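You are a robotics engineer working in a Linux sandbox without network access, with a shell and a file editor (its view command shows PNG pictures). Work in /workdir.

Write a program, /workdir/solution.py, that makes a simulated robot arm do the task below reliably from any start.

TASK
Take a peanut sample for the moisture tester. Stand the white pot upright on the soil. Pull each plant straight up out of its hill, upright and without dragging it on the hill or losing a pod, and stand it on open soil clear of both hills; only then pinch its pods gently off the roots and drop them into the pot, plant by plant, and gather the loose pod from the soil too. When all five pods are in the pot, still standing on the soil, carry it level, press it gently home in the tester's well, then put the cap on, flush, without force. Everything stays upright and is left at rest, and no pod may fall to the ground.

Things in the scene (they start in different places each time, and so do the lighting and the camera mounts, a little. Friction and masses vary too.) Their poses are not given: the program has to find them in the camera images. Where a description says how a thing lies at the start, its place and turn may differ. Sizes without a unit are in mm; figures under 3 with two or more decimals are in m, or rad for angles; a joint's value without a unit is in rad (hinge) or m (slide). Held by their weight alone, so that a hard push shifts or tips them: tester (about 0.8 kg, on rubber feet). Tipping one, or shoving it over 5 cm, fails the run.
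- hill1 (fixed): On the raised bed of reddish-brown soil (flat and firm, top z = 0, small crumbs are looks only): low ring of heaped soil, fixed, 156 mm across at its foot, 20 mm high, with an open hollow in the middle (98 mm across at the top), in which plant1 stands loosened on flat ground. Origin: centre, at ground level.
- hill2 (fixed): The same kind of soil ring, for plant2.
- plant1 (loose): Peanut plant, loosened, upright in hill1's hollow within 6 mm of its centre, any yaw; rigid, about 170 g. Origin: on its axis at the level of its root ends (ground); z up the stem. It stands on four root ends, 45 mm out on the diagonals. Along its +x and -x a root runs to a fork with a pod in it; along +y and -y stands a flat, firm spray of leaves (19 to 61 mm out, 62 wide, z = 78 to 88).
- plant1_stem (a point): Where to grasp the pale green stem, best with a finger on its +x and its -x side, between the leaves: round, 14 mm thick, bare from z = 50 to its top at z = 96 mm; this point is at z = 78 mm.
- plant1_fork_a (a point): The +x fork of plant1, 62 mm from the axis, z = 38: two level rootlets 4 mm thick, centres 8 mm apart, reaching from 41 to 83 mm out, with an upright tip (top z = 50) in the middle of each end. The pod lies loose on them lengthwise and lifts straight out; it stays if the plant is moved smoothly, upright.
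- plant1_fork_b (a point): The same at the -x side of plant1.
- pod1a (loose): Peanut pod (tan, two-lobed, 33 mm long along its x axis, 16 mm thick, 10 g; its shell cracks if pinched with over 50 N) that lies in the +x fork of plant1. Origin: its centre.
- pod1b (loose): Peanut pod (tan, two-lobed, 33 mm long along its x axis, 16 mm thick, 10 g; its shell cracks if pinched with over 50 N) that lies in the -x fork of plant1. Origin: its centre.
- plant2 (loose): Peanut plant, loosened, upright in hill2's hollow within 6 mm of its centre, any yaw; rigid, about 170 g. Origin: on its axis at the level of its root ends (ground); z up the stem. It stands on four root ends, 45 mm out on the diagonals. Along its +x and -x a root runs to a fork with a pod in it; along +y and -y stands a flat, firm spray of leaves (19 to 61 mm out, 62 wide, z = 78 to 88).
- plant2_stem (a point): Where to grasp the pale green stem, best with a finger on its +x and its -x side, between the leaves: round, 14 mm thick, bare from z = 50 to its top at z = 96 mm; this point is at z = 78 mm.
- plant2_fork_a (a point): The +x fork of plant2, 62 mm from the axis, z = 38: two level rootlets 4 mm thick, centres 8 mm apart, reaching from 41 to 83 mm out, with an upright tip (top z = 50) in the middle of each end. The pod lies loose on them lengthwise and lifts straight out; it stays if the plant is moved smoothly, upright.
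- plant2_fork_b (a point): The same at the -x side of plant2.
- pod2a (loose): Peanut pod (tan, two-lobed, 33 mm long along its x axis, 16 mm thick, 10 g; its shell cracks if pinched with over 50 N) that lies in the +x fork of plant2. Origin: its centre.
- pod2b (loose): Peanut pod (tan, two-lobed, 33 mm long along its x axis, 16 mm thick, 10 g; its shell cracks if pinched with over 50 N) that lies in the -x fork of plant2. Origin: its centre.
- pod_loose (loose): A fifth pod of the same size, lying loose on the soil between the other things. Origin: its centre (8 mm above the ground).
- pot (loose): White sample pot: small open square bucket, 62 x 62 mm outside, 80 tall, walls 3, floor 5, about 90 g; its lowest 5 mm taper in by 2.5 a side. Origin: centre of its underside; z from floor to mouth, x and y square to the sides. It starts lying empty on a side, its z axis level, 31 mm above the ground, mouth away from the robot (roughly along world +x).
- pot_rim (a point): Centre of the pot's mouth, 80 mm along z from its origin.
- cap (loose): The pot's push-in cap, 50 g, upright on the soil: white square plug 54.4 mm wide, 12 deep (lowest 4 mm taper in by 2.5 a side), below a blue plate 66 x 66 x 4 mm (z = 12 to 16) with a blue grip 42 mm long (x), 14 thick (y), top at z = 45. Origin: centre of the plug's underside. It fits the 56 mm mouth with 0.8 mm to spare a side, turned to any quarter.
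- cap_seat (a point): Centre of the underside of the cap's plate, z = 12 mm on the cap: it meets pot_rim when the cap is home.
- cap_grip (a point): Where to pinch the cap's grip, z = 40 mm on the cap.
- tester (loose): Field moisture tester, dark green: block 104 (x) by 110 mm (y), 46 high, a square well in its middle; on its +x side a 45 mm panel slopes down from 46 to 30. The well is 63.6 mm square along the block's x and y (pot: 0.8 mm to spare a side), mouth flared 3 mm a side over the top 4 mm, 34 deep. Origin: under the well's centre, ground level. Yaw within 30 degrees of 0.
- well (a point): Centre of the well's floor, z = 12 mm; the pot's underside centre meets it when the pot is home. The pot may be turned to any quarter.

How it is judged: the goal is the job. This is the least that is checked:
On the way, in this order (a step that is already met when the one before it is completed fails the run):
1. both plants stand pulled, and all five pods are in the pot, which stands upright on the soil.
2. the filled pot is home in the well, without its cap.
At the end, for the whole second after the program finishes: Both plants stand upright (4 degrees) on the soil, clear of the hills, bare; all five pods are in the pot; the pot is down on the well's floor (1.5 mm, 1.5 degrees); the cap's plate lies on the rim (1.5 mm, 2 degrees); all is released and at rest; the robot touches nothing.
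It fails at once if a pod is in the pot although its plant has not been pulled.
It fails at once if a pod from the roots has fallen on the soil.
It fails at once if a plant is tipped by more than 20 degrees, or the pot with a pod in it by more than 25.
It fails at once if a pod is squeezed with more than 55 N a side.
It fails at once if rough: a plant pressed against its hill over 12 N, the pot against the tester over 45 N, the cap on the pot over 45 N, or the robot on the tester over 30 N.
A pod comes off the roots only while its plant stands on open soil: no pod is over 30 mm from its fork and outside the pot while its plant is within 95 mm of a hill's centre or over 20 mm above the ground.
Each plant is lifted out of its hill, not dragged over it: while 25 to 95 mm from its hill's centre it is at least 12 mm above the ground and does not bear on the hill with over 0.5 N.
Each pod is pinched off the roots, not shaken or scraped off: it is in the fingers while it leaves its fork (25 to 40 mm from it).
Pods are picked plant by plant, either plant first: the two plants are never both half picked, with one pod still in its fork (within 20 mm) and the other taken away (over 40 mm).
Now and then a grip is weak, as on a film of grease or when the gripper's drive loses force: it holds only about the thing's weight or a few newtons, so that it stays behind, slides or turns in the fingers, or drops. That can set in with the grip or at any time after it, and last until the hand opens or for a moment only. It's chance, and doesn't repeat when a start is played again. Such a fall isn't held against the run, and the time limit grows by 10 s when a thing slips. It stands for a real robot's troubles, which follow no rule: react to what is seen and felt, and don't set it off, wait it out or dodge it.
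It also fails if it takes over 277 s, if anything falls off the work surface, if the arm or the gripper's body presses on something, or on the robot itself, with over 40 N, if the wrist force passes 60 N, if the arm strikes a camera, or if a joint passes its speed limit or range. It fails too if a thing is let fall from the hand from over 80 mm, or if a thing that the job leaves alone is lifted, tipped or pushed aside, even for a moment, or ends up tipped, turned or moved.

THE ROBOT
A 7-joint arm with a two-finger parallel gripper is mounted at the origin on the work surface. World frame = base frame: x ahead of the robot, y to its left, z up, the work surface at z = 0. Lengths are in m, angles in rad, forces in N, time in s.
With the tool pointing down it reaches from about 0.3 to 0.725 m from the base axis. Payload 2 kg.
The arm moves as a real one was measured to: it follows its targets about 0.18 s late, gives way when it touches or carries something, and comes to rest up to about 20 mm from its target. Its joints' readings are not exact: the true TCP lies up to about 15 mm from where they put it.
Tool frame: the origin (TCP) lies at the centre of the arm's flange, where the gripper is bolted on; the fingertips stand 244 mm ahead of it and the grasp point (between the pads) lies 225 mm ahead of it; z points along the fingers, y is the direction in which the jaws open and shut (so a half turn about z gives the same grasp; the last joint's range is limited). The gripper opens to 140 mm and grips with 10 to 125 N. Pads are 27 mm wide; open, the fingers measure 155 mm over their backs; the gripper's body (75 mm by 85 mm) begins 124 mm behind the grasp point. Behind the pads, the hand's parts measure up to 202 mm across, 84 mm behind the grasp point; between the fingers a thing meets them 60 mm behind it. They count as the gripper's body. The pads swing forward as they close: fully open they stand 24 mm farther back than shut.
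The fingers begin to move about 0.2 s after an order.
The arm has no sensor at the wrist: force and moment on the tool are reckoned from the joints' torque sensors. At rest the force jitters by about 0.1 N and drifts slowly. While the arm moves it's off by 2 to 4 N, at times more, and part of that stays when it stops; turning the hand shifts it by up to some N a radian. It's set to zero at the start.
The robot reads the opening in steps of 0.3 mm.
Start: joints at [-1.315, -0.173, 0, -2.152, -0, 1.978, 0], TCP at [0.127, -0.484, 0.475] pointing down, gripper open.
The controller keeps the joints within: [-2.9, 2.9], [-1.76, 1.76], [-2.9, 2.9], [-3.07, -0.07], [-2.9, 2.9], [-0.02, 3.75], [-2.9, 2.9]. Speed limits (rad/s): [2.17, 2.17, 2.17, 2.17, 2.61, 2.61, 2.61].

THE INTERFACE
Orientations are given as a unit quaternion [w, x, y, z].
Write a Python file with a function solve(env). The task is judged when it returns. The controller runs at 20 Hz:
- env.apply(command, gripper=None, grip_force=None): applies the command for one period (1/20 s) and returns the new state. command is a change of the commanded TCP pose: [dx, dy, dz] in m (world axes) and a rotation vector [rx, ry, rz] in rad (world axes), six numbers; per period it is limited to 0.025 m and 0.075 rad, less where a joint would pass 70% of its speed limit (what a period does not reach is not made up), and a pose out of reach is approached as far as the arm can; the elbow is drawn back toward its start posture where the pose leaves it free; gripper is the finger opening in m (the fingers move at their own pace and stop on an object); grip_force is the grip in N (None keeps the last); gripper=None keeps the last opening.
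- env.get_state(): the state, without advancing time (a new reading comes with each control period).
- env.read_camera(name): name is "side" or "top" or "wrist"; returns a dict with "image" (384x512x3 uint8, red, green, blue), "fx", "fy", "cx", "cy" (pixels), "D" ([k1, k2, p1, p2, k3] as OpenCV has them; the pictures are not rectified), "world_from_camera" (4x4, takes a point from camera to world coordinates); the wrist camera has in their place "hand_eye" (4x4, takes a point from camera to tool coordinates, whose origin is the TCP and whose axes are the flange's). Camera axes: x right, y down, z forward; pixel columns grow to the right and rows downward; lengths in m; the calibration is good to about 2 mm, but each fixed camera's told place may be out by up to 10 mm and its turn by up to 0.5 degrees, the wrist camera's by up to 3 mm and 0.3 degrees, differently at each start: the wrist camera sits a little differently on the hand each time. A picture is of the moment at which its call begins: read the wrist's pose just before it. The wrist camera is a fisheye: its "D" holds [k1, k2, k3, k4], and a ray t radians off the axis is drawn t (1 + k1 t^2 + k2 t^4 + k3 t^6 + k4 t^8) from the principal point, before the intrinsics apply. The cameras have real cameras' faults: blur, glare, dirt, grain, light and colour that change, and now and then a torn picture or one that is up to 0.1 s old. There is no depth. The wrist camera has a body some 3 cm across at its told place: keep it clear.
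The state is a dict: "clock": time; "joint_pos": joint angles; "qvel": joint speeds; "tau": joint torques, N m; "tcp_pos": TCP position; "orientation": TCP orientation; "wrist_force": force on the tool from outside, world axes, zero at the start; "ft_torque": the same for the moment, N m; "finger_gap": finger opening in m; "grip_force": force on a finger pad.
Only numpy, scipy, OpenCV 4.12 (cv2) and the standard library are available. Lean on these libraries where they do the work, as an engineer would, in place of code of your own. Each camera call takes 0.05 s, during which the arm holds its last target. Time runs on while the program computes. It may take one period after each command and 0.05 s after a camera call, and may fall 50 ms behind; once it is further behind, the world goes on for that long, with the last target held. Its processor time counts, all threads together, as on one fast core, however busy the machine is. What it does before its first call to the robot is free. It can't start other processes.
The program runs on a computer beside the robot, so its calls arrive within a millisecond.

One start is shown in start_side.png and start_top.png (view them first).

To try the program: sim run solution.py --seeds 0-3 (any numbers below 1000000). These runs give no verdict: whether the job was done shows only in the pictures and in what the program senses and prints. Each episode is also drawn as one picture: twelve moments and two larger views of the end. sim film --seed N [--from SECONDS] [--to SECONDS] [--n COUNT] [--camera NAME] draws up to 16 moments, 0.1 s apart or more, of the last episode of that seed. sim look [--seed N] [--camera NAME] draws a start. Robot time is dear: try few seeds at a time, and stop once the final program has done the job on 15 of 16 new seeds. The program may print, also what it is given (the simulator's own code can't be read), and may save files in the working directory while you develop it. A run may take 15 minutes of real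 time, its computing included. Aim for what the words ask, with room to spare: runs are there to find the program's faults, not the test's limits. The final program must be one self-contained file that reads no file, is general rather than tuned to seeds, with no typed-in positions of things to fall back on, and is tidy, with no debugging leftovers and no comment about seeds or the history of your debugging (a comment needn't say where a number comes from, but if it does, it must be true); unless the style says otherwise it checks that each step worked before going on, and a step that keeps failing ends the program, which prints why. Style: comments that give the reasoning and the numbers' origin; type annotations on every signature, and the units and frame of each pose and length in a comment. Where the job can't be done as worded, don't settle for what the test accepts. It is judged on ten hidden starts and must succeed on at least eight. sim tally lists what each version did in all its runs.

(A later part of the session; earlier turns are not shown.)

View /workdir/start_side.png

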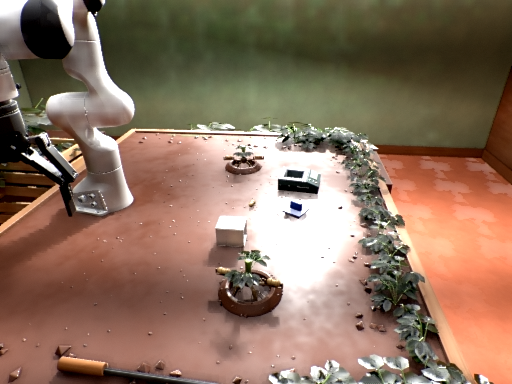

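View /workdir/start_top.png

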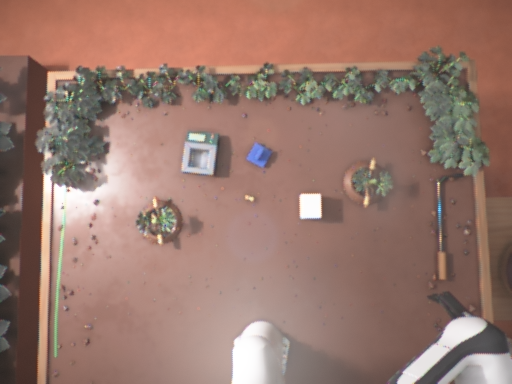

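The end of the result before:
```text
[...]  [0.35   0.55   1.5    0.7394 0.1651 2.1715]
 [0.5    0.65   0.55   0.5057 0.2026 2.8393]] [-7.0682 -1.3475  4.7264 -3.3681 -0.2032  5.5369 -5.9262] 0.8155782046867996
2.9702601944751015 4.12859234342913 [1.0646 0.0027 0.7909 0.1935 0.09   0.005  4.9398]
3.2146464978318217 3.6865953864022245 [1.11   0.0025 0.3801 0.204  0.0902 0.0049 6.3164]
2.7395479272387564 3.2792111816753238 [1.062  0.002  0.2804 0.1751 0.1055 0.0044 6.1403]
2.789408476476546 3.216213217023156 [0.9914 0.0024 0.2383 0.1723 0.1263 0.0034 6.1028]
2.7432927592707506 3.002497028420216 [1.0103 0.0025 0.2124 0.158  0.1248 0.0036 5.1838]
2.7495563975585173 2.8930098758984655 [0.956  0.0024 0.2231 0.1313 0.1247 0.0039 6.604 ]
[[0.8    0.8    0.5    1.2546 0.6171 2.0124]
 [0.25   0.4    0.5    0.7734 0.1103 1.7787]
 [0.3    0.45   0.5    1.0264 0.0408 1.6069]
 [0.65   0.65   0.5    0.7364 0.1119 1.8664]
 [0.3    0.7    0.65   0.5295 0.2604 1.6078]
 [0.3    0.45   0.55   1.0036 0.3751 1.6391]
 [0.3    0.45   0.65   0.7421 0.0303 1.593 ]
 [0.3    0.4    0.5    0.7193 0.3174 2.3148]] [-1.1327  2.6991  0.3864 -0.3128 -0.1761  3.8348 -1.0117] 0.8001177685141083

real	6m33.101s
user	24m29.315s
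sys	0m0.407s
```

```bash
cd /workdir; cat > dev/ed.py <<'E'
class Ed:
    def __init__(s,p='solution.py'): s.p=p; s.s=open(p).read()
    def rep(s,a,b):
        assert s.s.count(a)==1,(s.s.count(a),a); s.s=s.s.replace(a,b)
    def between(s,a,b,new):
        assert s.s.count(a)==1,(s.s.count(a),a); i=s.s.index(a); j=s.s.index(b,i) if b else len(s.s); s.s=s.s[:i]+new+s.s[j:]
    def save(s): open(s.p,'w').write(s.s)
E
cat > dev/job.txt <<'E'
# ----------------------------------------------------------------------------------------- the job

TRAVEL = 0.13  # m, world z of the hand: the fingertips and a pod clear the 96 mm stems by 15 mm
SURVEY = 0.22  # m, world z of the hand for wide views
SURE = 0.4  # a fit this good is trusted from one view
FAIR = 0.25  # a fit below this is no better than a fit to clutter
TRIES = 4
WELL_FLOOR, TESTER_TOP, POT_HEIGHT, PLUG_DEPTH = 0.012, 0.046, 0.08, 0.012  # m


@dataclass
class Grip:
    """How a thing is held."""
    hands: Sequence[Array]  # hand poses that would do, in the thing's frame
    gap: float  # m, the opening as read with the thing gripped: 1 to 2.5 mm under its width
    opening: float  # m, on the way in and out
    force: float  # N
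    weight: float  # N


def quarters(z: float, which: Iterable[int] = range(4)) -> list[Array]:
    """Hand poses pointing down at height z (m) on a thing's axis, at some quarter turns, in its frame."""
    return [down(Z * z, k * np.pi / 2) for k in which]


STEM_GRIP = Grip(quarters(0.078, (1, 3)), 0.0115, 0.04, 50.0, 1.7)
# The fingertips, 19 mm past the grasp point, end 8 mm below a pod's centre in a fork and 5.5 mm
# below it on the soil; 15 N is far below what cracks a shell and far above what 10 g needs.
FORK_GRIP = Grip(quarters(0.011, (0, 2)), 0.0142, 0.034, 15.0, 0.1)
# A pod that has fallen close to something can be taken by one lobe, or askew.
SOIL_GRIP = Grip([pose(X * along, skew) @ hand for along in (0, 0.008, -0.008) for skew in (0, 0.4, -0.4)
                  for hand in quarters(0.0135, (0, 2))], 0.0142, 0.036, 15.0, 0.1)
# The fingertips end at z = 46 mm on the pot, 12 mm above the tester when the pot is home.
POT_GRIP = Grip(quarters(0.062), 0.0607, 0.084, 40.0, 1.4)
LYING_GRIP = Grip(quarters(0.044, (0, 2)), 0.061, 0.08, 40.0, 0.9)
CAP_GRIP = Grip(quarters(0.04, (0, 2)), 0.012, 0.036, 40.0, 0.5)


class Slid(Setback):
    """The thing is still between the fingers, but lower down."""


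@dataclass
class Load:
    """What the hand holds."""
    thing: Thing
    grip: Grip
    place: Array  # the thing's pose in the hand frame


class Job:
    def __init__(self, env: Any) -> None:
        self.arm = Arm(env)
        self.eyes = Eyes(self.arm)
        rough = rough_layout(self.eyes.top())
        self.pot = Thing("pot", lying_pot_shape, LYING_POT_BLOCKS, rough["pot"])
        self.cap = Thing("cap", turned_cap_shape, CAP_BLOCKS, rough["cap"])
        self.tester = Thing("tester", tester_shape, TESTER_BLOCKS, rough["tester"])
        self.plants = [Thing(name, plant_shape, PLANT_BLOCKS, rough[name]) for name in ("plant 1", "plant 2")]
        self.hills: list[Thing] = []
        self.things = [self.cap, self.tester, self.pot, *self.plants]  # all that can be in the way
        self.load: Load | None = None

    def run(self) -> None:
        loose = self.survey()
        self.attempt("stand the pot up", self.stand_pot)
        # The plant far out to one side has the fewest places to go, so it chooses first.
        for plant in sorted(self.plants, key=lambda plant: -apart(plant.place, self.pot.place)):
            self.attempt(f"pull {plant.name}", partial(self.pull, plant))
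            for fork, left in ((0, (1,)), (1, ())):
                pod = Thing("pod", pod_shape, POD_BLOCKS, np.eye(4), fork=(plant, FORKS[fork]))
                self.attempt(f"pick pod {fork + 1} of {plant.name}", partial(self.gather, pod))
                plant.shape = partial(plant_shape, pods=left)
        self.attempt("gather the loose pod", partial(self.gather, loose))
        self.attempt("put the pot in the tester", self.load_tester)
        self.attempt("put the cap on", self.put_cap_on)

    def attempt(self, what: str, step: Callable[[], None]) -> None:
        """Try a step until it works; after a setback, empty the hand first."""
        for _ in range(TRIES):
            try:
                step()
            except Setback as setback:
                print(f"{self.arm.state['clock']:.1f} s: setback: {setback}")
                self.empty_hand()
            else:
                print(f"{self.arm.state['clock']:.1f} s: done: {what}")
                return
        raise Failure(f"could not {what} in {TRIES} tries")

    def others(self, *left_out: Thing) -> list[Thing]:
        return [thing for thing in self.things if thing not in left_out]

    def effort(self, hand: Array) -> float:
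        """Cost (rad) of turning the wrist to a world hand pose, dearer near the last joint's stops."""
        now, then = (wrap(yaw_of(frame) - bearing(frame)) for frame in (self.arm.goal, hand))
        return abs(then - now) + 0.3 * abs(then) + 5 * max(0.0, abs(then) - 2.2)

    # ------------------------------------------------------------------------------------ looking

    def look_from(self, hand: Array) -> View:
        """A wrist view from a world hand pose, with the empty fingers opened out of the way."""
        self.arm.opening = WIDE
        self.arm.move(hand)
        self.arm.settle(0.004)
        return self.eyes.wrist()

    def look_over(self, place: Array, z: float, turn: float = 0.0, aside: float = 0.0) -> View:
        """A view of a world pose from a hand at height z (m), turned (rad) and moved aside (m)."""
        radius = norm(place[:2, 3])
        side, radius = bearing(place) + aside / radius, np.clip(radius, 0.36, 0.63)
        return self.look_from(down((radius * np.cos(side), radius * np.sin(side), z), side + turn))

    def look_round(self, place: Array) -> list[View]:
        """Two views from either side of a world pose, for a thing whose height is in doubt."""
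        return [self.look_over(place, 0.19, -4 * aside, aside) for aside in (-0.05, 0.05)]

    def measure(self, thing: Thing, view: View, fit: Callable[[Sequence[View]], Fit]) -> None:
        """Update a thing's pose from a view; glare moves with the camera, so add views if in doubt."""
        views = [view]
        found = fit(views)
        for aside in (0.09, -0.09):
            if found.quality < SURE:
                views.append(self.look_over(thing.place, 0.16, -6 * aside, aside))
                found = max(fit(views[-1:]), fit(views), found, key=merit)
        self.accept(thing, found)

    @staticmethod
    def accept(thing: Thing, found: Fit) -> None:
        thing.lost = found.quality < FAIR
        if thing.lost:
            raise Setback(f"the {thing.name} is not to be seen where it should be")
        thing.place = found.place

    def aim(self, thing: Thing, hand: Array) -> None:
        """Measure a thing from above a world hand pose, where the arm's last errors are the same."""
        view = self.look_from(down((*hand[:2, 3], max(TRAVEL, hand[2, 3] + 0.055)), yaw_of(hand)))
        # A level thing's height is known better than the picture tells it.
        propped = tilt_of(thing.place) > 0
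        self.measure(thing, view, partial(locate, shape=thing.shape, starts=turns(thing.place, 0.07), reach=0.01,
                                          height=0.001 * propped, lean=0.03 * propped))

    def find_again(self, thing: Thing, levels: Sequence[float], turn: float, reach: float) -> None:
        """Find a dropped thing within a turn (rad) and reach (m): level at one of some heights (m), or propped."""
        views = self.look_round(thing.place)
        starts = [start for z in levels for start in turns(upright(thing.place, z), turn, 0.1)]
        level = locate(views, thing.shape, starts, reach, step=0.003)
        # Propped on a hill or a rim it leans some 0.25 rad, about a foot 40 mm from its axis.
        leans = [nudged(level.place, 0.01 * Z, 0.25 * np.array([np.cos(way), np.sin(way), 0]))
                 for way in np.arange(8) * np.pi / 4]
        propped = locate(views, thing.shape, [level.place] + [start for lean in leans for start in turns(lean, 0.1, 0.1)],
                         0.024, height=0.008, lean=0.15, step=0.003)
        self.accept(thing, propped if propped.quality > 1.2 * level.quality else level)

    def survey(self) -> Thing:
        """Sweep over the things, calibrate on them, and return the loose pod."""
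        own = {thing: self.look_over(thing.place, SURVEY)
               for thing in sorted(self.things, key=lambda thing: bearing(thing.place))}
        # Low, turned views tell a tilt of the hand from a shift of the things.
        views = [*own.values(), self.look_over(self.cap.place, TRAVEL, 0.8), self.look_over(self.pot.place, TRAVEL)]
        self.eyes.find_mount(views[::2])
        self.eyes.relay(views)

        sightings, shift = [], np.zeros(3)
        for thing in self.things:
            # The cap comes first and cannot be mistaken; its shift corrects the top camera for the rest.
            start = nudged(thing.place, shift)
            turn = {self.tester: 0.2, self.pot: 1.1}.get(thing, np.pi / 2)
            self.measure(thing, own[thing], partial(
                locate, shape=thing.shape, starts=turns(start, turn), height=0.008,
                reach=0.045 if thing is self.cap else 0.025, step=0.0025 if thing in self.plants else 0.004))
            if thing is self.cap:
                shift = (thing.place - start)[:3, 3] * (1, 1, 0)
            for view in views:
                if shows(view, thing.place) and apart(view.camera, thing.place) < 0.3:
                    seen = locate([view], thing.shape, [thing.place], 0.012, height=0.008)
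                    if seen.quality > SURE:
                        sightings.append((view, thing, match(view, thing.shape, seen.place, 2.5)))
        if len(sightings) < 4:
            raise Failure("too few clear views to calibrate the arm")
        self.eyes.calibrate(sightings)
        self.eyes.relay(views)
        for thing in self.things:
            thing.place = locate([own[thing]], thing.shape, [upright(thing.place)], 0.01).place

        self.hills = [Thing("hill", None, HILL_BLOCKS, plant.place) for plant in self.plants]
        self.things += self.hills
        found = find_pod(views, self.things)
        self.things.append(Thing("loose pod", pod_shape, POD_BLOCKS, found.place, lost=found.quality < SURE))
        return self.things[-1]

    # ----------------------------------------------------------------------------------- handling

    def blocked(self) -> Callable[[], None]:
        """A watch that ends a move when the hand runs onto something; the force is up to 4 N off."""
        zero = self.arm.lift

        def watch() -> None:
            if self.arm.lift - zero > 10:
                raise Setback("the hand met something on its way down")
        return watch

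    def choose(self, thing: Thing, grip: Grip, obstacles: Sequence[Thing]) -> Array:
        """The hand pose (thing's frame) with room for the fingers, and then the plainest and handiest."""
        def cost(local: Array) -> float:
            hand = thing.place @ local
            odd = abs(local[0, 3]) / 0.008 + abs(np.sin(2 * yaw_of(local)))
            return 0.001 * self.effort(hand) + 0.003 * odd - min(hand_room(hand, grip.opening, obstacles), 0.01)

        for local in sorted(grip.hands, key=cost):
            if reachable(thing.place @ local):
                return local
        raise Failure(f"the {thing.name} is out of reach")

    def take(self, thing: Thing, grip: Grip) -> None:
        """Choose a grasp, look, and grasp."""
        local = self.choose(thing, grip, self.others(thing))
        self.aim(thing, thing.place @ local)
        self.grasp(thing, local, grip)

    def grasp(self, thing: Thing, local: Array, grip: Grip) -> None:
        """Come in along the fingers to a hand pose (thing's frame) and close on the thing."""
        hand = thing.place @ local
        self.arm.opening = grip.opening
        self.arm.move(backed_off(hand, TRAVEL - 0.005))
        self.arm.settle(0.002)
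        self.arm.wait(max(0.0, self.arm.gap - grip.opening - 0.03) / FINGER_SPEED)
        watch = self.blocked()
        self.arm.move(hand, 0.11, watch=watch)
        self.arm.settle(watch=watch)
        self.arm.close(grip.gap, grip.force)
        # 2 mm tells a pod from the bare rootlets under it.
        if not -0.002 < self.arm.gap - grip.gap < 0.006:
            thing.lost = True
            raise Setback(f"the fingers closed to {self.arm.gap * 1000:.0f} mm on the {thing.name}")
        held = inv(self.arm.hand()) @ thing.place
        held[1, 3] = inv(local)[1, 3]  # the jaws have centred it
        self.load, self.arm.weight = Load(thing, grip, held), grip.weight

    def let_go(self, opening: float) -> None:
        """Open to an opening (m) and draw back along the fingers to the travelling height."""
        self.load = None
        self.arm.release(opening)
        self.arm.move(backed_off(self.arm.goal, TRAVEL), 0.2)

    def feel(self) -> None:
        """Keep track of the thing in the hand, and raise a setback if the fingers have shut without it."""
        load = self.load
        if self.arm.gap < load.grip.gap - 0.004:
            self.load, load.thing.lost = None, True
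            raise Setback(f"the {load.thing.name} slipped out of the fingers")
        load.thing.place = self.arm.hand() @ load.place

    def view_load(self, still: bool) -> View:
        """A wrist view with the camera's pose given in the hand frame."""
        view = self.eyes.wrist(still)
        view.camera = inv(HAND) @ self.eyes.mount
        return view

    def see_slide(self) -> None:
        """Raise Slid if the camera sees the thing lower in the fingers.

        A slide must fit clearly better than none, since what is behind the edges keeps changing.
        """
        load = self.load
        slides = np.arange(0, 0.042, 0.002)[:, None] * Z
        scores = scan([self.view_load(False)], load.thing.shape, load.place, slides, blur=1.5)
        best = int(scores.argmax())
        if best > 2 and scores[best] > scores[:2].max() + 0.08:
            load.place = nudged(load.place, slides[best])
            raise Slid(f"the {load.thing.name} slid {slides[best, 2] * 1000:.0f} mm in the fingers")

    def carry(self, place: Array, speed: float) -> None:
        """Bring the thing in the hand to a world pose, looking at it every 0.3 s."""
        looked = self.arm.state["clock"]

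        def watch() -> None:
            nonlocal looked
            self.feel()
            if self.arm.state["clock"] > looked + 0.24:
                self.see_slide()
                looked = self.arm.state["clock"]

        self.arm.move(place @ inv(self.load.place), speed, 0.9, watch)
        self.arm.settle(0.003, self.feel)
        self.see_slide()

    def carry_over(self, place: Array, speed: float) -> None:
        """Lift the thing in the hand straight up to a world pose's height, then carry it there.

        A slide during the lift is a setback, as the thing can be put back.  Further on there may be
        nowhere to put it, so it is lifted again, and carried on if the grip now holds.
        """
        self.carry(upright(self.load.thing.place, place[2, 3]), min(speed, 0.1))
        try:
            self.carry(place, speed)
        except Slid as slid:
            print(f"{self.arm.state['clock']:.1f} s: {slid}")
            self.arm.halt()
            self.carry(upright(self.arm.goal @ self.load.place, place[2, 3]), 0.1)
            self.carry(place, speed)

    def set_down(self, margin: float = 0.006) -> None:
        """Lower the thing in the hand, by feel from a margin (m) above the soil, and let go."""
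        load = self.load
        self.arm.move(nudged(self.arm.goal, Z * min(0.0, margin - (self.arm.goal @ load.place)[2, 3])), 0.1)
        self.arm.press(self.arm.goal[2, 3] - margin - 0.012, 3.0)
        load.thing.place = upright(self.arm.hand() @ load.place)
        self.let_go(load.grip.opening)

    def empty_hand(self) -> None:
        """After a setback, put down what is still in the fingers, and draw back."""
        self.arm.halt()
        load = self.load
        if load:
            thing = load.thing
            thing.place, thing.lost = self.arm.hand() @ load.place, True
            try:
                # A plant can stand on a hill's ring; the pot and the cap need flat soil.
                if thing not in self.plants and clearance(thing.place[:3, 3] * (1, 1, 0), self.others(thing)) < 0.045:
                    spots = open_soil(0.37)
                    spots = spots[clearance(spots, self.others(thing)) > 0.065]
                    spot = spots[np.argmin(norm(spots - thing.place[:3, 3], axis=1))]
                    self.carry_over(pose(spot + Z * (0.112 if thing is self.cap else 0.062), yaw_of(thing.place)), 0.15)
                self.set_down(0.025)
                return
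            except Setback as setback:
                print(f"{self.arm.state['clock']:.1f} s: setback: {setback}")
                self.arm.halt()
        self.let_go(min(self.arm.gap + 0.02, WIDE))

    # ------------------------------------------------------------------------------------ the pot

    def find_pot(self, levels: Sequence[float]) -> None:
        """Find the pot near where it was last, lying on the soil or standing at one of some heights (m)."""
        near, views = upright(self.pot.place), self.look_round(self.pot.place)
        starts = [start for z in levels for start in turns(at_height(near, z), np.pi / 4, 0.12)]
        standing = locate(views, pot_shape, starts, 0.08, step=0.004)
        lying = locate(views, lying_pot_shape, turns(near, np.pi / 2, 0.12), 0.08, step=0.004)
        # End for end it differs only by its taper, and it seldom tumbles so far.
        reverse = locate(views, lying_pot_shape, [nudged(lying.place, turn=np.pi * Z)], 0.006)
        best = max(standing, reverse if reverse.quality > 1.15 * lying.quality else lying, key=merit)
        self.accept(self.pot, best)
        self.pot.shape, self.pot.blocks = ((pot_shape, POT_BLOCKS) if best is standing
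                                           else (lying_pot_shape, LYING_POT_BLOCKS))

    def plan_standing(self) -> tuple[Array, Array] | None:
        """A slanted hand pose on the lying pot (its frame) and a world pose to stand it at, if any.

        The hand turns a quarter with the pot, so it starts leaning one way and ends leaning the other.
        """
        others = self.others(self.pot)
        spots = open_soil(0.4)
        spots = spots[clearance(spots, others) > 0.085]
        # The filled pot is the worst thing to drop, so its way to the tester should be short and
        # open; and the soil round the hills is wanted for the plants.
        ways = spots + np.linspace(0, 1, 12)[:, None, None] * (self.tester.place[:3, 3] - spots)
        cost = (norm(spots - self.tester.place[:3, 3], axis=1)
                + 0.35 * sum(norm(spots - hill.place[:3, 3], axis=1) for hill in self.hills)
                + 5 * np.maximum(0.06 - clearance(ways, self.others(self.pot, self.tester)).min(0), 0)
                + 2 * np.maximum(0.17 - clearance(spots, self.hills), 0))

        def fits(hand: Array, room: float) -> bool:
            return (hand_room(hand, LYING_GRIP.opening, others) > room and reachable(hand)
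                    and reachable(backed_off(hand, TRAVEL)))

        for lean in (0.78, 0.62):
            local = down((0.002, 0, 0.033), 0, lean)  # the pads' corners stay 10 mm off the soil
            if fits(self.pot.place @ local, 0.01):
                for spot in spots[np.argsort(cost)[:40]]:
                    for turn in (0, 0.5, -0.5, 1.0, -1.0):
                        place = pose(spot, np.arctan2(spot[1], spot[0]) + turn)
                        if fits(place @ inv(LYING) @ local, 0.02):
                            return local, place
        return None

    def staging(self) -> Array:
        """A world pose on open soil where the lying pot, mouth outward, is easy to turn."""
        others = self.others(self.pot)
        spots = open_soil(0.39)
        spots = spots[norm(spots, axis=1) < 0.45]
        behind = spots * (1 + 0.07 / norm(spots, axis=1, keepdims=True))  # under the leaning hand
        room = np.minimum(clearance(spots, others), clearance(behind, others) + 0.02)
        spot = spots[np.argmax(np.minimum(room, 0.11) - 0.05 * norm(spots - self.pot.place[:3, 3], axis=1))]
        return pose(spot, np.arctan2(spot[1], spot[0]))

    def swing_pot(self, end: Array) -> None:
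        """Bring the empty pot to just above a world hand pose, as low as will clear the other things."""
        points = np.vstack([transform(self.load.place @ LYING, POT_CORNERS),
                            transform(inv(HAND), np.vstack(finger_parts(self.arm.gap)))])
        for z in (0.075, 0.1, 0.13, 0.165):
            way = arc_between(at_height(self.arm.goal, z), at_height(end, z), np.linspace(0, 1, 30))
            if clearance(np.array([transform(hand, points) for hand in way]), self.others(self.pot)).min() > 0.02:
                break
        for hand, speed in ((way[0], 0.15), (way[-1], 0.3), (nudged(end, 0.015 * Z), 0.15)):
            self.arm.move(hand, speed, 1.0, self.feel)
        self.arm.settle(0.003, self.feel)

    def stand_pot(self) -> None:
        if self.pot.lost:
            self.find_pot([0.0])
        if self.pot.shape is pot_shape:
            return
        plan = self.plan_standing()
        if plan is None:
            # Too far out or hemmed in for the slanted grasp: first move it with a grasp from above.
            self.take(self.pot, LYING_GRIP)
            self.swing_pot(self.staging() @ inv(self.load.place))
            self.set_down()
            plan = self.plan_standing()
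        if plan is None:
            raise Setback("there is no room to turn the pot")
        local, place = plan
        self.aim(self.pot, self.pot.place @ local)
        self.grasp(self.pot, local, LYING_GRIP)
        self.swing_pot(place @ inv(self.load.place @ LYING))
        self.load.place = self.load.place @ LYING
        self.set_down(0.015)
        # It may have turned in the fingers unnoticed, and be lying again.
        view = self.look_from(at_height(min((self.pot.place @ local for local in POT_GRIP.hands), key=self.effort), TRAVEL))
        found = locate([view], pot_shape, turns(self.pot.place, 0.07), 0.012)
        if found.quality > SURE:
            self.pot.place, self.pot.shape, self.pot.blocks = found.place, pot_shape, POT_BLOCKS
        else:
            self.find_pot([0.0])
        if self.pot.shape is not pot_shape:
            raise Setback("the pot is not standing")

    # --------------------------------------------------------------------------- plants and pods

    def plan_plant(self, plant: Thing, heights: Sequence[float]) -> Array:
        """A world pose above open soil for a plant, at the lowest of some heights (m) with a clear way."""
        others = self.others(plant)
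        spots = open_soil(0.37)
        spots = spots[clearance(spots, others) > 0.105]  # its forks reach 85 mm
        lane = np.linspace(self.pot.place[:3, 3], self.tester.place[:3, 3], 8)
        cost = (norm(spots - plant.place[:3, 3], axis=1) + 0.3 * norm(spots - self.pot.place[:3, 3], axis=1)
                + 3 * np.maximum(0.15 - norm(spots[:, None] - lane, axis=2).min(1), 0)
                + 3 * np.maximum(0.13 - clearance(spots, [self.pot]), 0))
        for height in heights:
            start = down(plant.place[:3, 3], yaw_of(plant.place))
            tall = [thing for thing in others if thing.shape is not pod_shape]
            for spot in spots[np.argsort(cost)[:120]]:
                way = arc_between(start, down(spot, yaw_of(start)), np.linspace(0.1, 1, 16))
                points = np.array([transform(upright(at, height), PLANT_POINTS) for at in way])
                if clearance(points, tall).min() > 0.012:
                    return pose(spot + Z * height, yaw_of(start))
        raise Failure(f"there is no open soil for {plant.name}")

    def pull(self, plant: Thing, heights: Sequence[float] = (0.038, 0.062, 0.112)) -> None:
        """Stand a plant on open soil.  At 38 mm it clears a hill by 18, and a slip only sets it on its feet."""
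        if plant.lost:
            self.find_again(plant, [0.0], 0.5, 0.04)
        if tilt_of(plant.place) > 0 or clearance(plant.place[:3, 3], self.others(plant)) < 0.095:
            place = self.plan_plant(plant, heights)
            self.take(plant, STEM_GRIP)
            self.carry_over(place, 0.11)
            self.set_down()

    def aim_in_fork(self, pod: Thing) -> Array | None:
        """Measure a pod in its fork and return the hand pose for it (its frame); None if it is gone."""
        plant, fork = pod.fork
        pod.place = plant.place @ fork
        local = self.choose(pod, FORK_GRIP, self.others(plant))
        view = self.look_from(at_height(pod.place @ local, TRAVEL))
        seen: list[View] = []

        def fit_plant(views: Sequence[View]) -> Fit:
            seen[:] = views
            return locate(views, plant.shape, turns(plant.place, 0.07), 0.008)

        self.measure(plant, view, fit_plant)
        # The fork fixes the pod's line, but leaves it 2.5 mm of play lengthwise.
        along = [plant.place @ pose(X * slack) @ fork for slack in (-0.0025, 0, 0.0025)]
        found = max((refine(seen, pod_shape, start, (0.001, 0.001, 0, 0, 0, 0.01)) for start in along), key=merit)
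        if found.quality < (SURE if pod.lost else FAIR):
            # After a slip it may lie askew on the rootlets.
            found = max(found, locate(seen, pod_shape, turns(along[1], 0.8, 0.2), 0.012, height=0.003), key=merit)
            if found.quality < SURE:
                return None
        pod.place, pod.lost = found.place, False
        return local

    def seek(self, pod: Thing) -> bool:
        """Look for a pod on the soil, first where it fell and then all along the bed."""
        others = self.others(pod)
        views = self.look_round(pod.place)
        found = find_pod(views, others)
        if found.quality < SURE and apart(pod.place, self.pot.place) < 0.045:
            return False
        for side in (-0.6, 0.0, 0.6):
            if found.quality < SURE:
                views.append(self.look_over(pose(yaw=side) @ pose(0.54 * X), SURVEY + 0.05))
                found = find_pod(views, others)
        if found.quality < SURE:
            raise Setback(f"the {pod.name} is nowhere on the soil")
        pod.place, pod.lost = found.place, False
        if pod not in self.things:
            self.things.append(pod)
        return True

    def gather(self, pod: Thing) -> None:
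        """Take a pod from its fork or from the soil and put it in the pot."""
        if pod.fork and pod.lost and apart(pod.place, pod.fork[0].place) > 0.16:
            pod.fork = None
        if pod.fork:
            local = self.aim_in_fork(pod)
            if local is None:
                pod.fork, pod.lost = None, True
            else:
                self.grasp(pod, local, FORK_GRIP)
        if not pod.fork:
            if pod.lost and not self.seek(pod):
                return  # lost right over the pot and not on the soil round it: it fell in
            self.make_room(pod)
            self.take(pod, SOIL_GRIP)
        self.arm.move(at_height(self.arm.goal, TRAVEL), 0.12, watch=self.feel)
        self.drop_in_pot()
        if pod in self.things:
            self.things.remove(pod)

    def make_room(self, pod: Thing) -> None:
        """Move a plant or the pot aside if a fallen pod lies too close under it for the fingers."""
        hand = pod.place @ self.choose(pod, SOIL_GRIP, self.others(pod))
        for plant in self.plants:
            if min(hand_room(hand, SOIL_GRIP.opening, [plant]), clearance(pod.place[:3, 3], [plant]) - 0.01) < 0:
                self.pull(plant, (0.015,))  # kept low: a plant being stripped is to stay by the soil
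        if hand_room(hand, SOIL_GRIP.opening, [self.pot]) < 0:
            spots = open_soil(0.37)
            spots = spots[clearance(spots, self.others(self.pot)) > 0.075]
            spot = spots[np.argmin(norm(spots - self.pot.place[:3, 3], axis=1))]
            self.take(self.pot, POT_GRIP)
            self.carry_over(pose(spot + 0.025 * Z, yaw_of(self.pot.place)), 0.1)
            self.set_down()

    def drop_in_pot(self) -> None:
        """Let the pod in the hand go with the fingertips 25 mm inside the pot, where they have 7 mm a side."""
        local = min(quarters(0.074), key=lambda local: self.effort(self.pot.place @ local))
        for _ in range(TRIES):
            self.arm.move(at_height(self.pot.place @ local, TRAVEL), 0.4, watch=self.feel)
            self.arm.settle(0.004, self.feel)
            found = locate([self.eyes.wrist(False)], pot_shape, [self.pot.place], 0.008)
            if found.quality > SURE:
                self.pot.place = found.place
            self.feel()
            try:
                self.arm.move(self.pot.place @ local, 0.11, watch=self.blocked())
            except Setback:
                self.arm.halt()
                self.arm.move(at_height(self.arm.goal, TRAVEL), 0.12, watch=self.feel)
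                continue
            # From here on a pod that slips falls into the pot all the same.
            self.let_go(0.026)
            return
        raise Failure("the fingers do not go into the pot")

    # ------------------------------------------------------------------------ the tester and cap

    def seat_for(self, base: Array) -> Array:
        """A world pose for the thing in the hand: that quarter turn of a base pose easiest on the wrist."""
        return min((base @ pose(yaw=k * np.pi / 2) for k in range(4)),
                   key=lambda seat: self.effort(seat @ inv(self.load.place)))

    def insert(self, seat: Array, mouth: float, force: float) -> None:
        """Press the thing in the hand through a mouth at world z (m) to a world pose, with a force (N)."""
        load = self.load
        # The jaws square it, but where it sits along the pads has to be seen.
        found = refine([self.view_load(True)], load.thing.shape, load.place, (0.002, 0.0005, 0.0005, 0, 0, 0.01))
        if found.quality > SURE:
            load.place = found.place
        self.arm.move(at_height(seat, mouth + 0.006) @ inv(load.place), 0.08, watch=self.feel)
        self.arm.settle(watch=self.feel)
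        for wiggle in (0.0, 0.02):
            self.arm.press((seat @ inv(load.place))[2, 3] - 0.006, force, wiggle)
            self.feel()
            short = load.thing.place[2, 3] - seat[2, 3]
            if short < 0.0035:
                load.thing.place = upright(load.thing.place, seat[2, 3])
                self.let_go(load.grip.opening)
                return
        raise Setback(f"the {load.thing.name} stuck {short * 1000:.0f} mm short of home")

    def confirm(self, thing: Thing) -> None:
        """See that a thing just let go sits at the height it should, not on the taper above."""
        self.arm.opening = WIDE
        self.arm.move(at_height(self.arm.goal, max(self.arm.goal[2, 3], 0.16)))
        self.arm.settle(0.004)
        views = [self.eyes.wrist()]
        home, *higher = (locate(views, thing.shape, [nudged(thing.place, rise * Z)], 0.0025)
                         for rise in (0, 0.009, 0.018, 0.03))
        if max(fit.quality for fit in higher) > max(1.3 * home.quality, FAIR):
            thing.lost = True
            raise Setback(f"the {thing.name} is not home")
        if home.quality > SURE:
            thing.place = home.place

    def load_tester(self) -> None:
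        if self.pot.lost:
            self.find_pot([0.0, WELL_FLOOR, 0.03, TESTER_TOP])
            if self.pot.shape is not pot_shape:
                raise Failure("the filled pot has fallen over")
            if self.pot.place[2, 3] == WELL_FLOOR and apart(self.pot.place, self.tester.place) < 0.005:
                return
        self.aim(self.tester, min((self.tester.place @ local for local in quarters(0.075)), key=self.effort))
        self.take(self.pot, POT_GRIP)
        seat = self.seat_for(upright(self.tester.place, WELL_FLOOR))
        # 16 mm over the tester, or over the plants if one stands by the way.
        way = np.linspace(self.pot.place[:3, 3], seat[:3, 3], 12) * (1, 1, 0) + 0.062 * Z
        self.carry_over(at_height(seat, 0.062 if clearance(way, self.plants).min() > 0.065 else 0.112), 0.15)
        self.insert(seat, TESTER_TOP, 9.0)
        self.confirm(self.pot)

    def put_cap_on(self) -> None:
        rim = WELL_FLOOR + POT_HEIGHT
        if self.cap.lost:
            self.find_again(self.cap, [0.0, TESTER_TOP, rim - PLUG_DEPTH, rim], np.pi / 2, 0.07)
            if self.cap.place[2, 3] == rim - PLUG_DEPTH and apart(self.cap.place, self.pot.place) < 0.004:
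                return
        self.take(self.cap, CAP_GRIP)
        seat = self.seat_for(upright(self.pot.place, rim - PLUG_DEPTH))
        self.carry_over(at_height(seat, 0.112), 0.25)  # 16 mm over the plants, 20 over the pot
        self.insert(seat, rim, 7.0)
        self.confirm(self.cap)


def solve(env: Any) -> None:
    cv2.setNumThreads(1)  # all threads' time counts, so more of them gain nothing
    try:
        Job(env).run()
    except (Failure, Setback) as failure:
        print(f"Stopped: {failure}")
E
python3 - <<'E'
import sys; sys.path.insert(0,'dev'); from ed import Ed
e=Ed(); rep=e.rep
e.between('# ----------------------------------------------------------------------------------------- the job',None,open('dev/job.txt').read())
rep('PP = [1.0, 0.003, 1.0, 0.2, 0.1, 0.01, 4.0]\n','')
rep('learn: bool = True','learn: float = 0.2')
rep("push (N) is a pure downward force.  learn must be off in contact, or the trim winds up.","push (N) is a pure downward force.  learn (1/s) is the trim's gain; it must be 0 in contact.\n        The gains were tuned on the model of the arm above.")
e.between("        if learn and drive:","        # Friction is met","""        pace = np.abs(to_joints @ difference(target, self.recent[-2])).max() / TICK
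        self.trim += drive * learn * TICK * np.clip(error, -0.006, 0.006) / (1 + 6 * pace)
""")
rep('coasting 0.1 s','coasting 0.12 s'); rep('PP[4]','0.12'); rep('PP[0] * ',''); rep('PP[1]','0.0024'); rep('PP[3]','0.15'); rep('learn=False','learn=0.0')
rep("""        for _ in range(30):
            before = self.hand()
            self.step(self.goal)""","""        for tick in range(30):
            before = self.hand()
            self.step(self.goal, learn=0.2 if tick < 12 else 1.5)""")
rep("norm(error[3:]) < 8 * within","norm(error[3:]) < 0.005 + 4 * within")
rep("WIDE = 0.14  # m, the fingers' full opening","WIDE = 0.14  # m, the fingers' full opening\nFINGER_SPEED = 0.25  # m/s, of the opening, as measured")
rep("/ 0.25)  # measured: the opening changes at 0.25 m/s","/ FINGER_SPEED)")
rep('''def difference(a''','''def backed_off(hand: Array, z: float) -> Array:
    """A world hand pose drawn back along its fingers to height z (m), and by 50 mm at least."""
    return nudged(hand, hand[:3, 2] * min(-0.05, (z - hand[2, 3]) / hand[2, 2]))


def difference(a''')
rep('''    """Angle (rad) between a world pose's z axis and the vertical."""
    return float(np.arccos(min(1.0, abs(frame[2, 2]))))''','''    """Angle (rad) between a world pose's z axis and the vertical; exactly 0 for a level pose."""
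    return round(float(np.arcsin(min(1.0, norm(frame[:2, 2])))), 6)''')
rep('''def clarity(''','''def merit(fit: Fit) -> float:
    return fit.quality


def clarity(''')
rep("sorted(fits, key=lambda fit: -fit.quality)","sorted(fits, key=merit, reverse=True)")
rep("height: float = 0.001, lean: float = 0.0) -> Fit:","height: float = 0.0, lean: float = 0.0, step: float = 0.0025) -> Fit:")
rep("search(views, shape, starts, reach)[:3]), key=lambda fit: fit.quality)","search(views, shape, starts, reach, step)[:3]), key=merit)")
rep("max(testers, key=lambda fit: fit.quality)","max(testers, key=merit)")
rep("max(fits, key=lambda fit: fit.quality, default=Fit(np.eye(4), 0.0))","max(fits, key=merit, default=Fit(views[0].camera, 0.0))")
rep("    rest: float = 0.0  # m, world z of its origin when it is on the soil\n","    lost: bool = False  # whether it may have moved since its pose was known\n    fork: tuple[Thing, Array] | None = None  # for a pod on the roots: its plant, and its pose in the plant's frame\n")
rep("upright(thing.place, thing.rest)","upright(thing.place)")
rep("        self.mount = inv(pads.place) @ self.mount\n        self.relay(views)\n","        self.mount = inv(pads.place) @ self.mount\n")
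rep("""[[0, cell, 0.15], [cell, 0, -0.65], [0, 0, 0.008], [0, 0, 1]])
    size, hulls = (650, 325),""","""[[0, cell, 0.16], [cell, 0, -0.53], [0, 0, 0.008], [0, 0, 1]])
    size, hulls = (530, 290),""")
rep("[hull for thing in things for hull in thing.corners()]","[hull for thing in things if thing.shape for hull in thing.corners()]")
e.save()
w=Ed('dev/wrap.py')
w.rep("image=v.image.astype(np.uint8),camera=v.camera,valid=v.valid.copy()","image=cv2.imencode('.png',v.image.astype(np.uint8),[cv2.IMWRITE_PNG_COMPRESSION,0])[1] if 0 else cv2.imencode('.jpg',v.image.astype(np.uint8),[cv2.IMWRITE_JPEG_QUALITY,98,cv2.IMWRITE_JPEG_SAMPLING_FACTOR,cv2.IMWRITE_JPEG_SAMPLING_FACTOR_444])[1],camera=v.camera,valid=np.packbits(v.valid)")
w.rep("_ps(a[0].hand()@_J['job'].held)","_ps(a[0].hand()@_J['job'].load.place)")
w.rep("_ps(a[0].held))))\n_hook(Job,'true_up',lambda r,a,k,t,c:_log('true_up held %s'%(_ps(a[0].held))))","_ps(a[0].load.place))))")
w.between("_hook(Job,'see_held'","_hook(Job,'plan_standing'","""def _scan(r,a,k,t,c):
    if 'blur' in k and _J['job'].load: _R['fits'].append((_clk(),[a[0][0].idx],[a[0][0].camera],_name(a[1]),a[2],r[0])); _log('    slide v%d %.2f best %d %.2f gap %.1f F %.0f'%(a[0][0].idx,r[:2].max(),r.argmax(),r.max(),_J['arm'].gap*1e3,_J['arm'].state['grip_force']))
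_hook(globals(),'scan',_scan)
def _ref(f,a,k,t,c):
    if a[3][0] in(.001,.002): _R['fits'].append((_clk(),[v.idx for v in a[0]],[v.camera for v in a[0]],_name(a[1]),f.place,f.quality)); _log('  refine %s %s q%.2f'%(_name(a[1])[0],_ps(f.place),f.quality))
_hook(globals(),'refine',_ref)
""")
w.rep("'plan_plant %s h%.3f cpu%.2f'%(_ps(r[0]),r[1],c)","'plan_plant %s cpu%.2f'%(_ps(r),c)")
w.rep("def _log(m): _R['ev'].append('%6.1f %s'%(_clk(),m))","def _log(m): _R['ev'].append('%6.1f %s'%(_clk(),m))\n_T0=_tm.time()")
w.rep("_print('REC',tag)","_print('REC',tag); _print('wall %.0f'%(_tm.time()-_T0))")
w.rep("'%08d'%(_tm.time()*1000%1e8)","'%d'%(_tm.time()*1e6)")
w.save()
E
cat > dev/show.py <<'E'
import sys,pickle; sys.path[:0]=['.','dev']
import solution as S; from solution import *; from mos import *
def load(seed):
    R=pickle.load(open(f'data/s{seed}.pkl','rb')); R['V']=[View(cv2.imdecode(v['image'],1).astype(np.float32),WRIST_MATRIX,v['camera'],np.unpackbits(v['valid']).reshape(448,640),v['joints']) for v in R['views']]; return R
def draw(v,shape,T,h=110,Z=1.5,col=(255,0,255)):
    im=cv2.resize(np.clip(v.image*1.3,0,255).astype(np.uint8),None,fx=Z,fy=Z,interpolation=cv2.INTER_CUBIC); _,px,n,_=lay_out(v,shape,T,4)
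    for p in (px+.5)*Z-.5: cv2.line(im,tuple(p[0].round().astype(int)),tuple(p[-1].round().astype(int)),col,1)
    h=int(h*Z); im=cv2.copyMakeBorder(im,h,h,h,h,0); x,y=np.clip((px.mean((0,1))*Z).astype(int),0,[im.shape[1]-2*h,im.shape[0]-2*h]); return im[y:y+2*h,x:x+2*h]
if __name__=='__main__':
    R=load(sys.argv[1]); t0,t1=float(sys.argv[2]),float(sys.argv[3]); ims=[];lab=[]; last=None
    F=[f for f in R['fits'] if t0<=f[0]<=t1 and f[1][0]>=0]
    F=F[::max(1,-(-len(F)//int(sys.argv[4] if len(sys.argv)>4 else 18)))]
    for t,ids,cams,(n,kw),T,q in F:
        v=R['V'][ids[-1]]; v.camera=cams[-1]; ims.append(draw(v,partial(getattr(S,n),**kw),T)); lab.append('%.1f v%d %s %.2f'%(t,ids[-1],n[:7],q))
    mosaic(ims,'m0.png',6,lab)
E
export OMP_NUM_THREADS=1 OPENBLAS_NUM_THREADS=1; sed -i 's/pl,h=j.plan_plant(p);/pl=j.plan_plant(p,(.038,.062,.112)); h=pl[2,3]; pl=upright(pl);/; s/key=lambda p:apart/key=lambda p:-apart/; s/    j.things=\[j.pot,j.cap,j.tester\]+j.plants+j.hills/&; t=cv2.GaussianBlur(v.image@np.float32(TAN),(0,0),1.5)-cv2.GaussianBlur(v.image@np.float32(TAN),(0,0),4); W=v.ground(np.stack(np.meshgrid(np.arange(512.),np.arange(384.)),-1),.008); t*=(clearance(W,j.things)>.025)\&(abs(W[...,1])<.2)\&(abs(W[...,0]-.5)<.12); j.things.insert(0,Thing("pod",pod_shape,POD_BLOCKS,pose(v.ground(peaks(t,1,1)[0],.008))))/; s/j.things\[:5\]/j.things[:6]/' dev/t_layout.py; python3 dev/t_layout.py | cut -c1-110
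```

View /workdir/m0.png

```text
0  room 0.079 lean 0.62 turn 1.00 [np.float64(0.038), np.float64(0.062)] cpu 0.72 0.09 0.49
1  room 0.076 lean 0.62 turn 1.00 [np.float64(0.038), np.float64(0.038)] cpu 0.75 0.09 0.02
2  room 0.080 lean 0.62 turn 1.00 [np.float64(0.038), np.float64(0.038)] cpu 0.66 0.09 0.02
3  room 0.072 lean 0.62 turn 1.00 [np.float64(0.038), np.float64(0.038)] cpu 0.68 0.12 0.02
4  room 0.110 lean 0.62 turn -0.50 [np.float64(0.038), np.float64(0.038)] cpu 0.66 0.09 0.02
5  room 0.105 lean 0.62 turn 1.00 [np.float64(0.038), np.float64(0.038)] cpu 0.67 0.11 0.02
6  room 0.065 lean 0.62 turn 1.00 [np.float64(0.038), np.float64(0.038)] cpu 0.50 0.10 0.02
7  room 0.052 lean 0.62 turn 1.00 [np.float64(0.038), np.float64(0.062)] cpu 0.63 0.10 0.53
8  room 0.072 lean 0.78 turn 1.00 [np.float64(0.038), np.float64(0.038)] cpu 0.68 0.09 0.02
9  room 0.030 lean 0.62 turn -0.50 [np.float64(0.038), np.float64(0.038)] cpu 0.60 0.06 0.02
10 SHIFT room 0.066 lean 0.62 turn 0.50 [np.float64(0.038), np.float64(0.038)] cpu 0.69 0.09 0.03
11  room 0.086 lean 0.62 turn 1.00 [np.float64(0.038), np.float64(0.038)] cpu 0.66 0.09 0.02
12 SHIFT room 0.009 lean 0.62 turn 1.00 [np.float64(0.038), np.float64(0.038)] cpu 0.69 0.17 0.02
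13  room 0.100 lean 0.62 turn 1.00 [np.float64(0.038), np.float64(0.038)] cpu 0.73 0.11 0.02
14  room 0.058 lean 0.62 turn 0.50 [np.float64(0.038), np.float64(0.038)] cpu 0.63 0.05 0.02
15 SHIFT room 0.086 lean 0.62 turn 0.50 [np.float64(0.038), np.float64(0.038)] cpu 0.67 0.12 0.02
16  room 0.083 lean 0.62 turn 1.00 [np.float64(0.038), np.float64(0.038)] cpu 0.71 0.10 0.02
17 SHIFT room 0.094 lean 0.62 turn -0.50 [np.float64(0.038), np.float64(0.038)] cpu 0.71 0.12 0.02
18 SHIFT room 0.047 lean 0.62 turn 1.00 [np.float64(0.038), np.float64(0.038)] cpu 0.68 0.16 0.02
19 SHIFT room 0.019 lean 0.62 turn 0.50 [np.float64(0.038), np.float64(0.062)] cpu 0.60 0.13 0.53
20 SHIFT room 0.036 lean 0.62 turn 1.00 [np.float64(0.038), np.float64(0.038)] cpu 0.67 0.13 0.02
21  room 0.017 lean 0.78 turn 1.00 [np.float64(0.038), np.float64(0.038)] cpu 0.67 0.08 0.02
22  room 0.077 lean 0.62 turn 0.50 [np.float64(0.038), np.float64(0.038)] cpu 0.59 0.08 0.04
23 SHIFT room 0.061 lean 0.62 turn 1.00 [np.float64(0.038), np.float64(0.038)] cpu 0.66 0.16 0.05
24 SHIFT room 0.092 lean 0.62 turn 1.00 [np.float64(0.038), np.float64(0.038)] cpu 0.65 0.18 0.05
25  room 0.099 lean 0.62 turn 0.50 [np.float64(0.038), np.float64(0.038)] cpu 0.66 0.07 0.34
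26 SHIFT room 0.090 lean 0.62 turn 0.50 [np.float64(0.038), np.float64(0.038)] cpu 0.70 0.12 0.05
27 SHIFT room 0.059 lean 0.62 turn 1.00 [np.float64(0.038), np.float64(0.038)] cpu 0.69 0.22 0.02
28  room 0.044 lean 0.62 turn 1.00 [np.float64(0.038), np.float64(0.038)] cpu 0.67 0.09 0.02
29 SHIFT room 0.088 lean 0.62 turn 1.00 [np.float64(0.038), np.float64(0.062)] cpu 0.69 0.15 0.58
30  room 0.044 lean 0.62 turn 0.50 [np.float64(0.038), np.float64(0.038)] cpu 0.70 0.08 0.02
31  room 0.064 lean 0.62 turn 1.00 [np.float64(0.038), np.float64(0.062)] cpu 0.66 0.09 0.48
32 SHIFT room 0.067 lean 0.62 turn 1.00 [np.float64(0.038), np.float64(0.062)] cpu 0.63 0.17 0.67
33  room 0.101 lean 0.62 turn 0.50 [np.float64(0.038), np.float64(0.038)] cpu 0.68 0.07 0.02
34 SHIFT room 0.000 lean 0.78 turn 0.50 [np.float64(0.038), np.float64(0.038)] cpu 0.56 0.09 0.02
35  room 0.062 lean 0.62 turn 1.00 [np.float64(0.038), np.float64(0.038)] cpu 0.61 0.09 0.02
36  room 0.036 lean 0.62 turn 1.00 [np.float64(0.038), np.float64(0.038)] cpu 0.63 0.07 0.03
37  room 0.091 lean 0.62 turn 1.00 [np.float64(0.038), np.float64(0.038)] cpu 0.60 0.06 0.02
38 SHIFT room 0.044 lean 0.62 turn 0.50 [np.float64(0.038), np.float64(0.038)] cpu 0.58 0.13 0.01
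39  room 0.113 lean 0.62 turn 1.00 [np.float64(0.038), np.float64(0.038)] cpu 0.51 0.08 0.02
```

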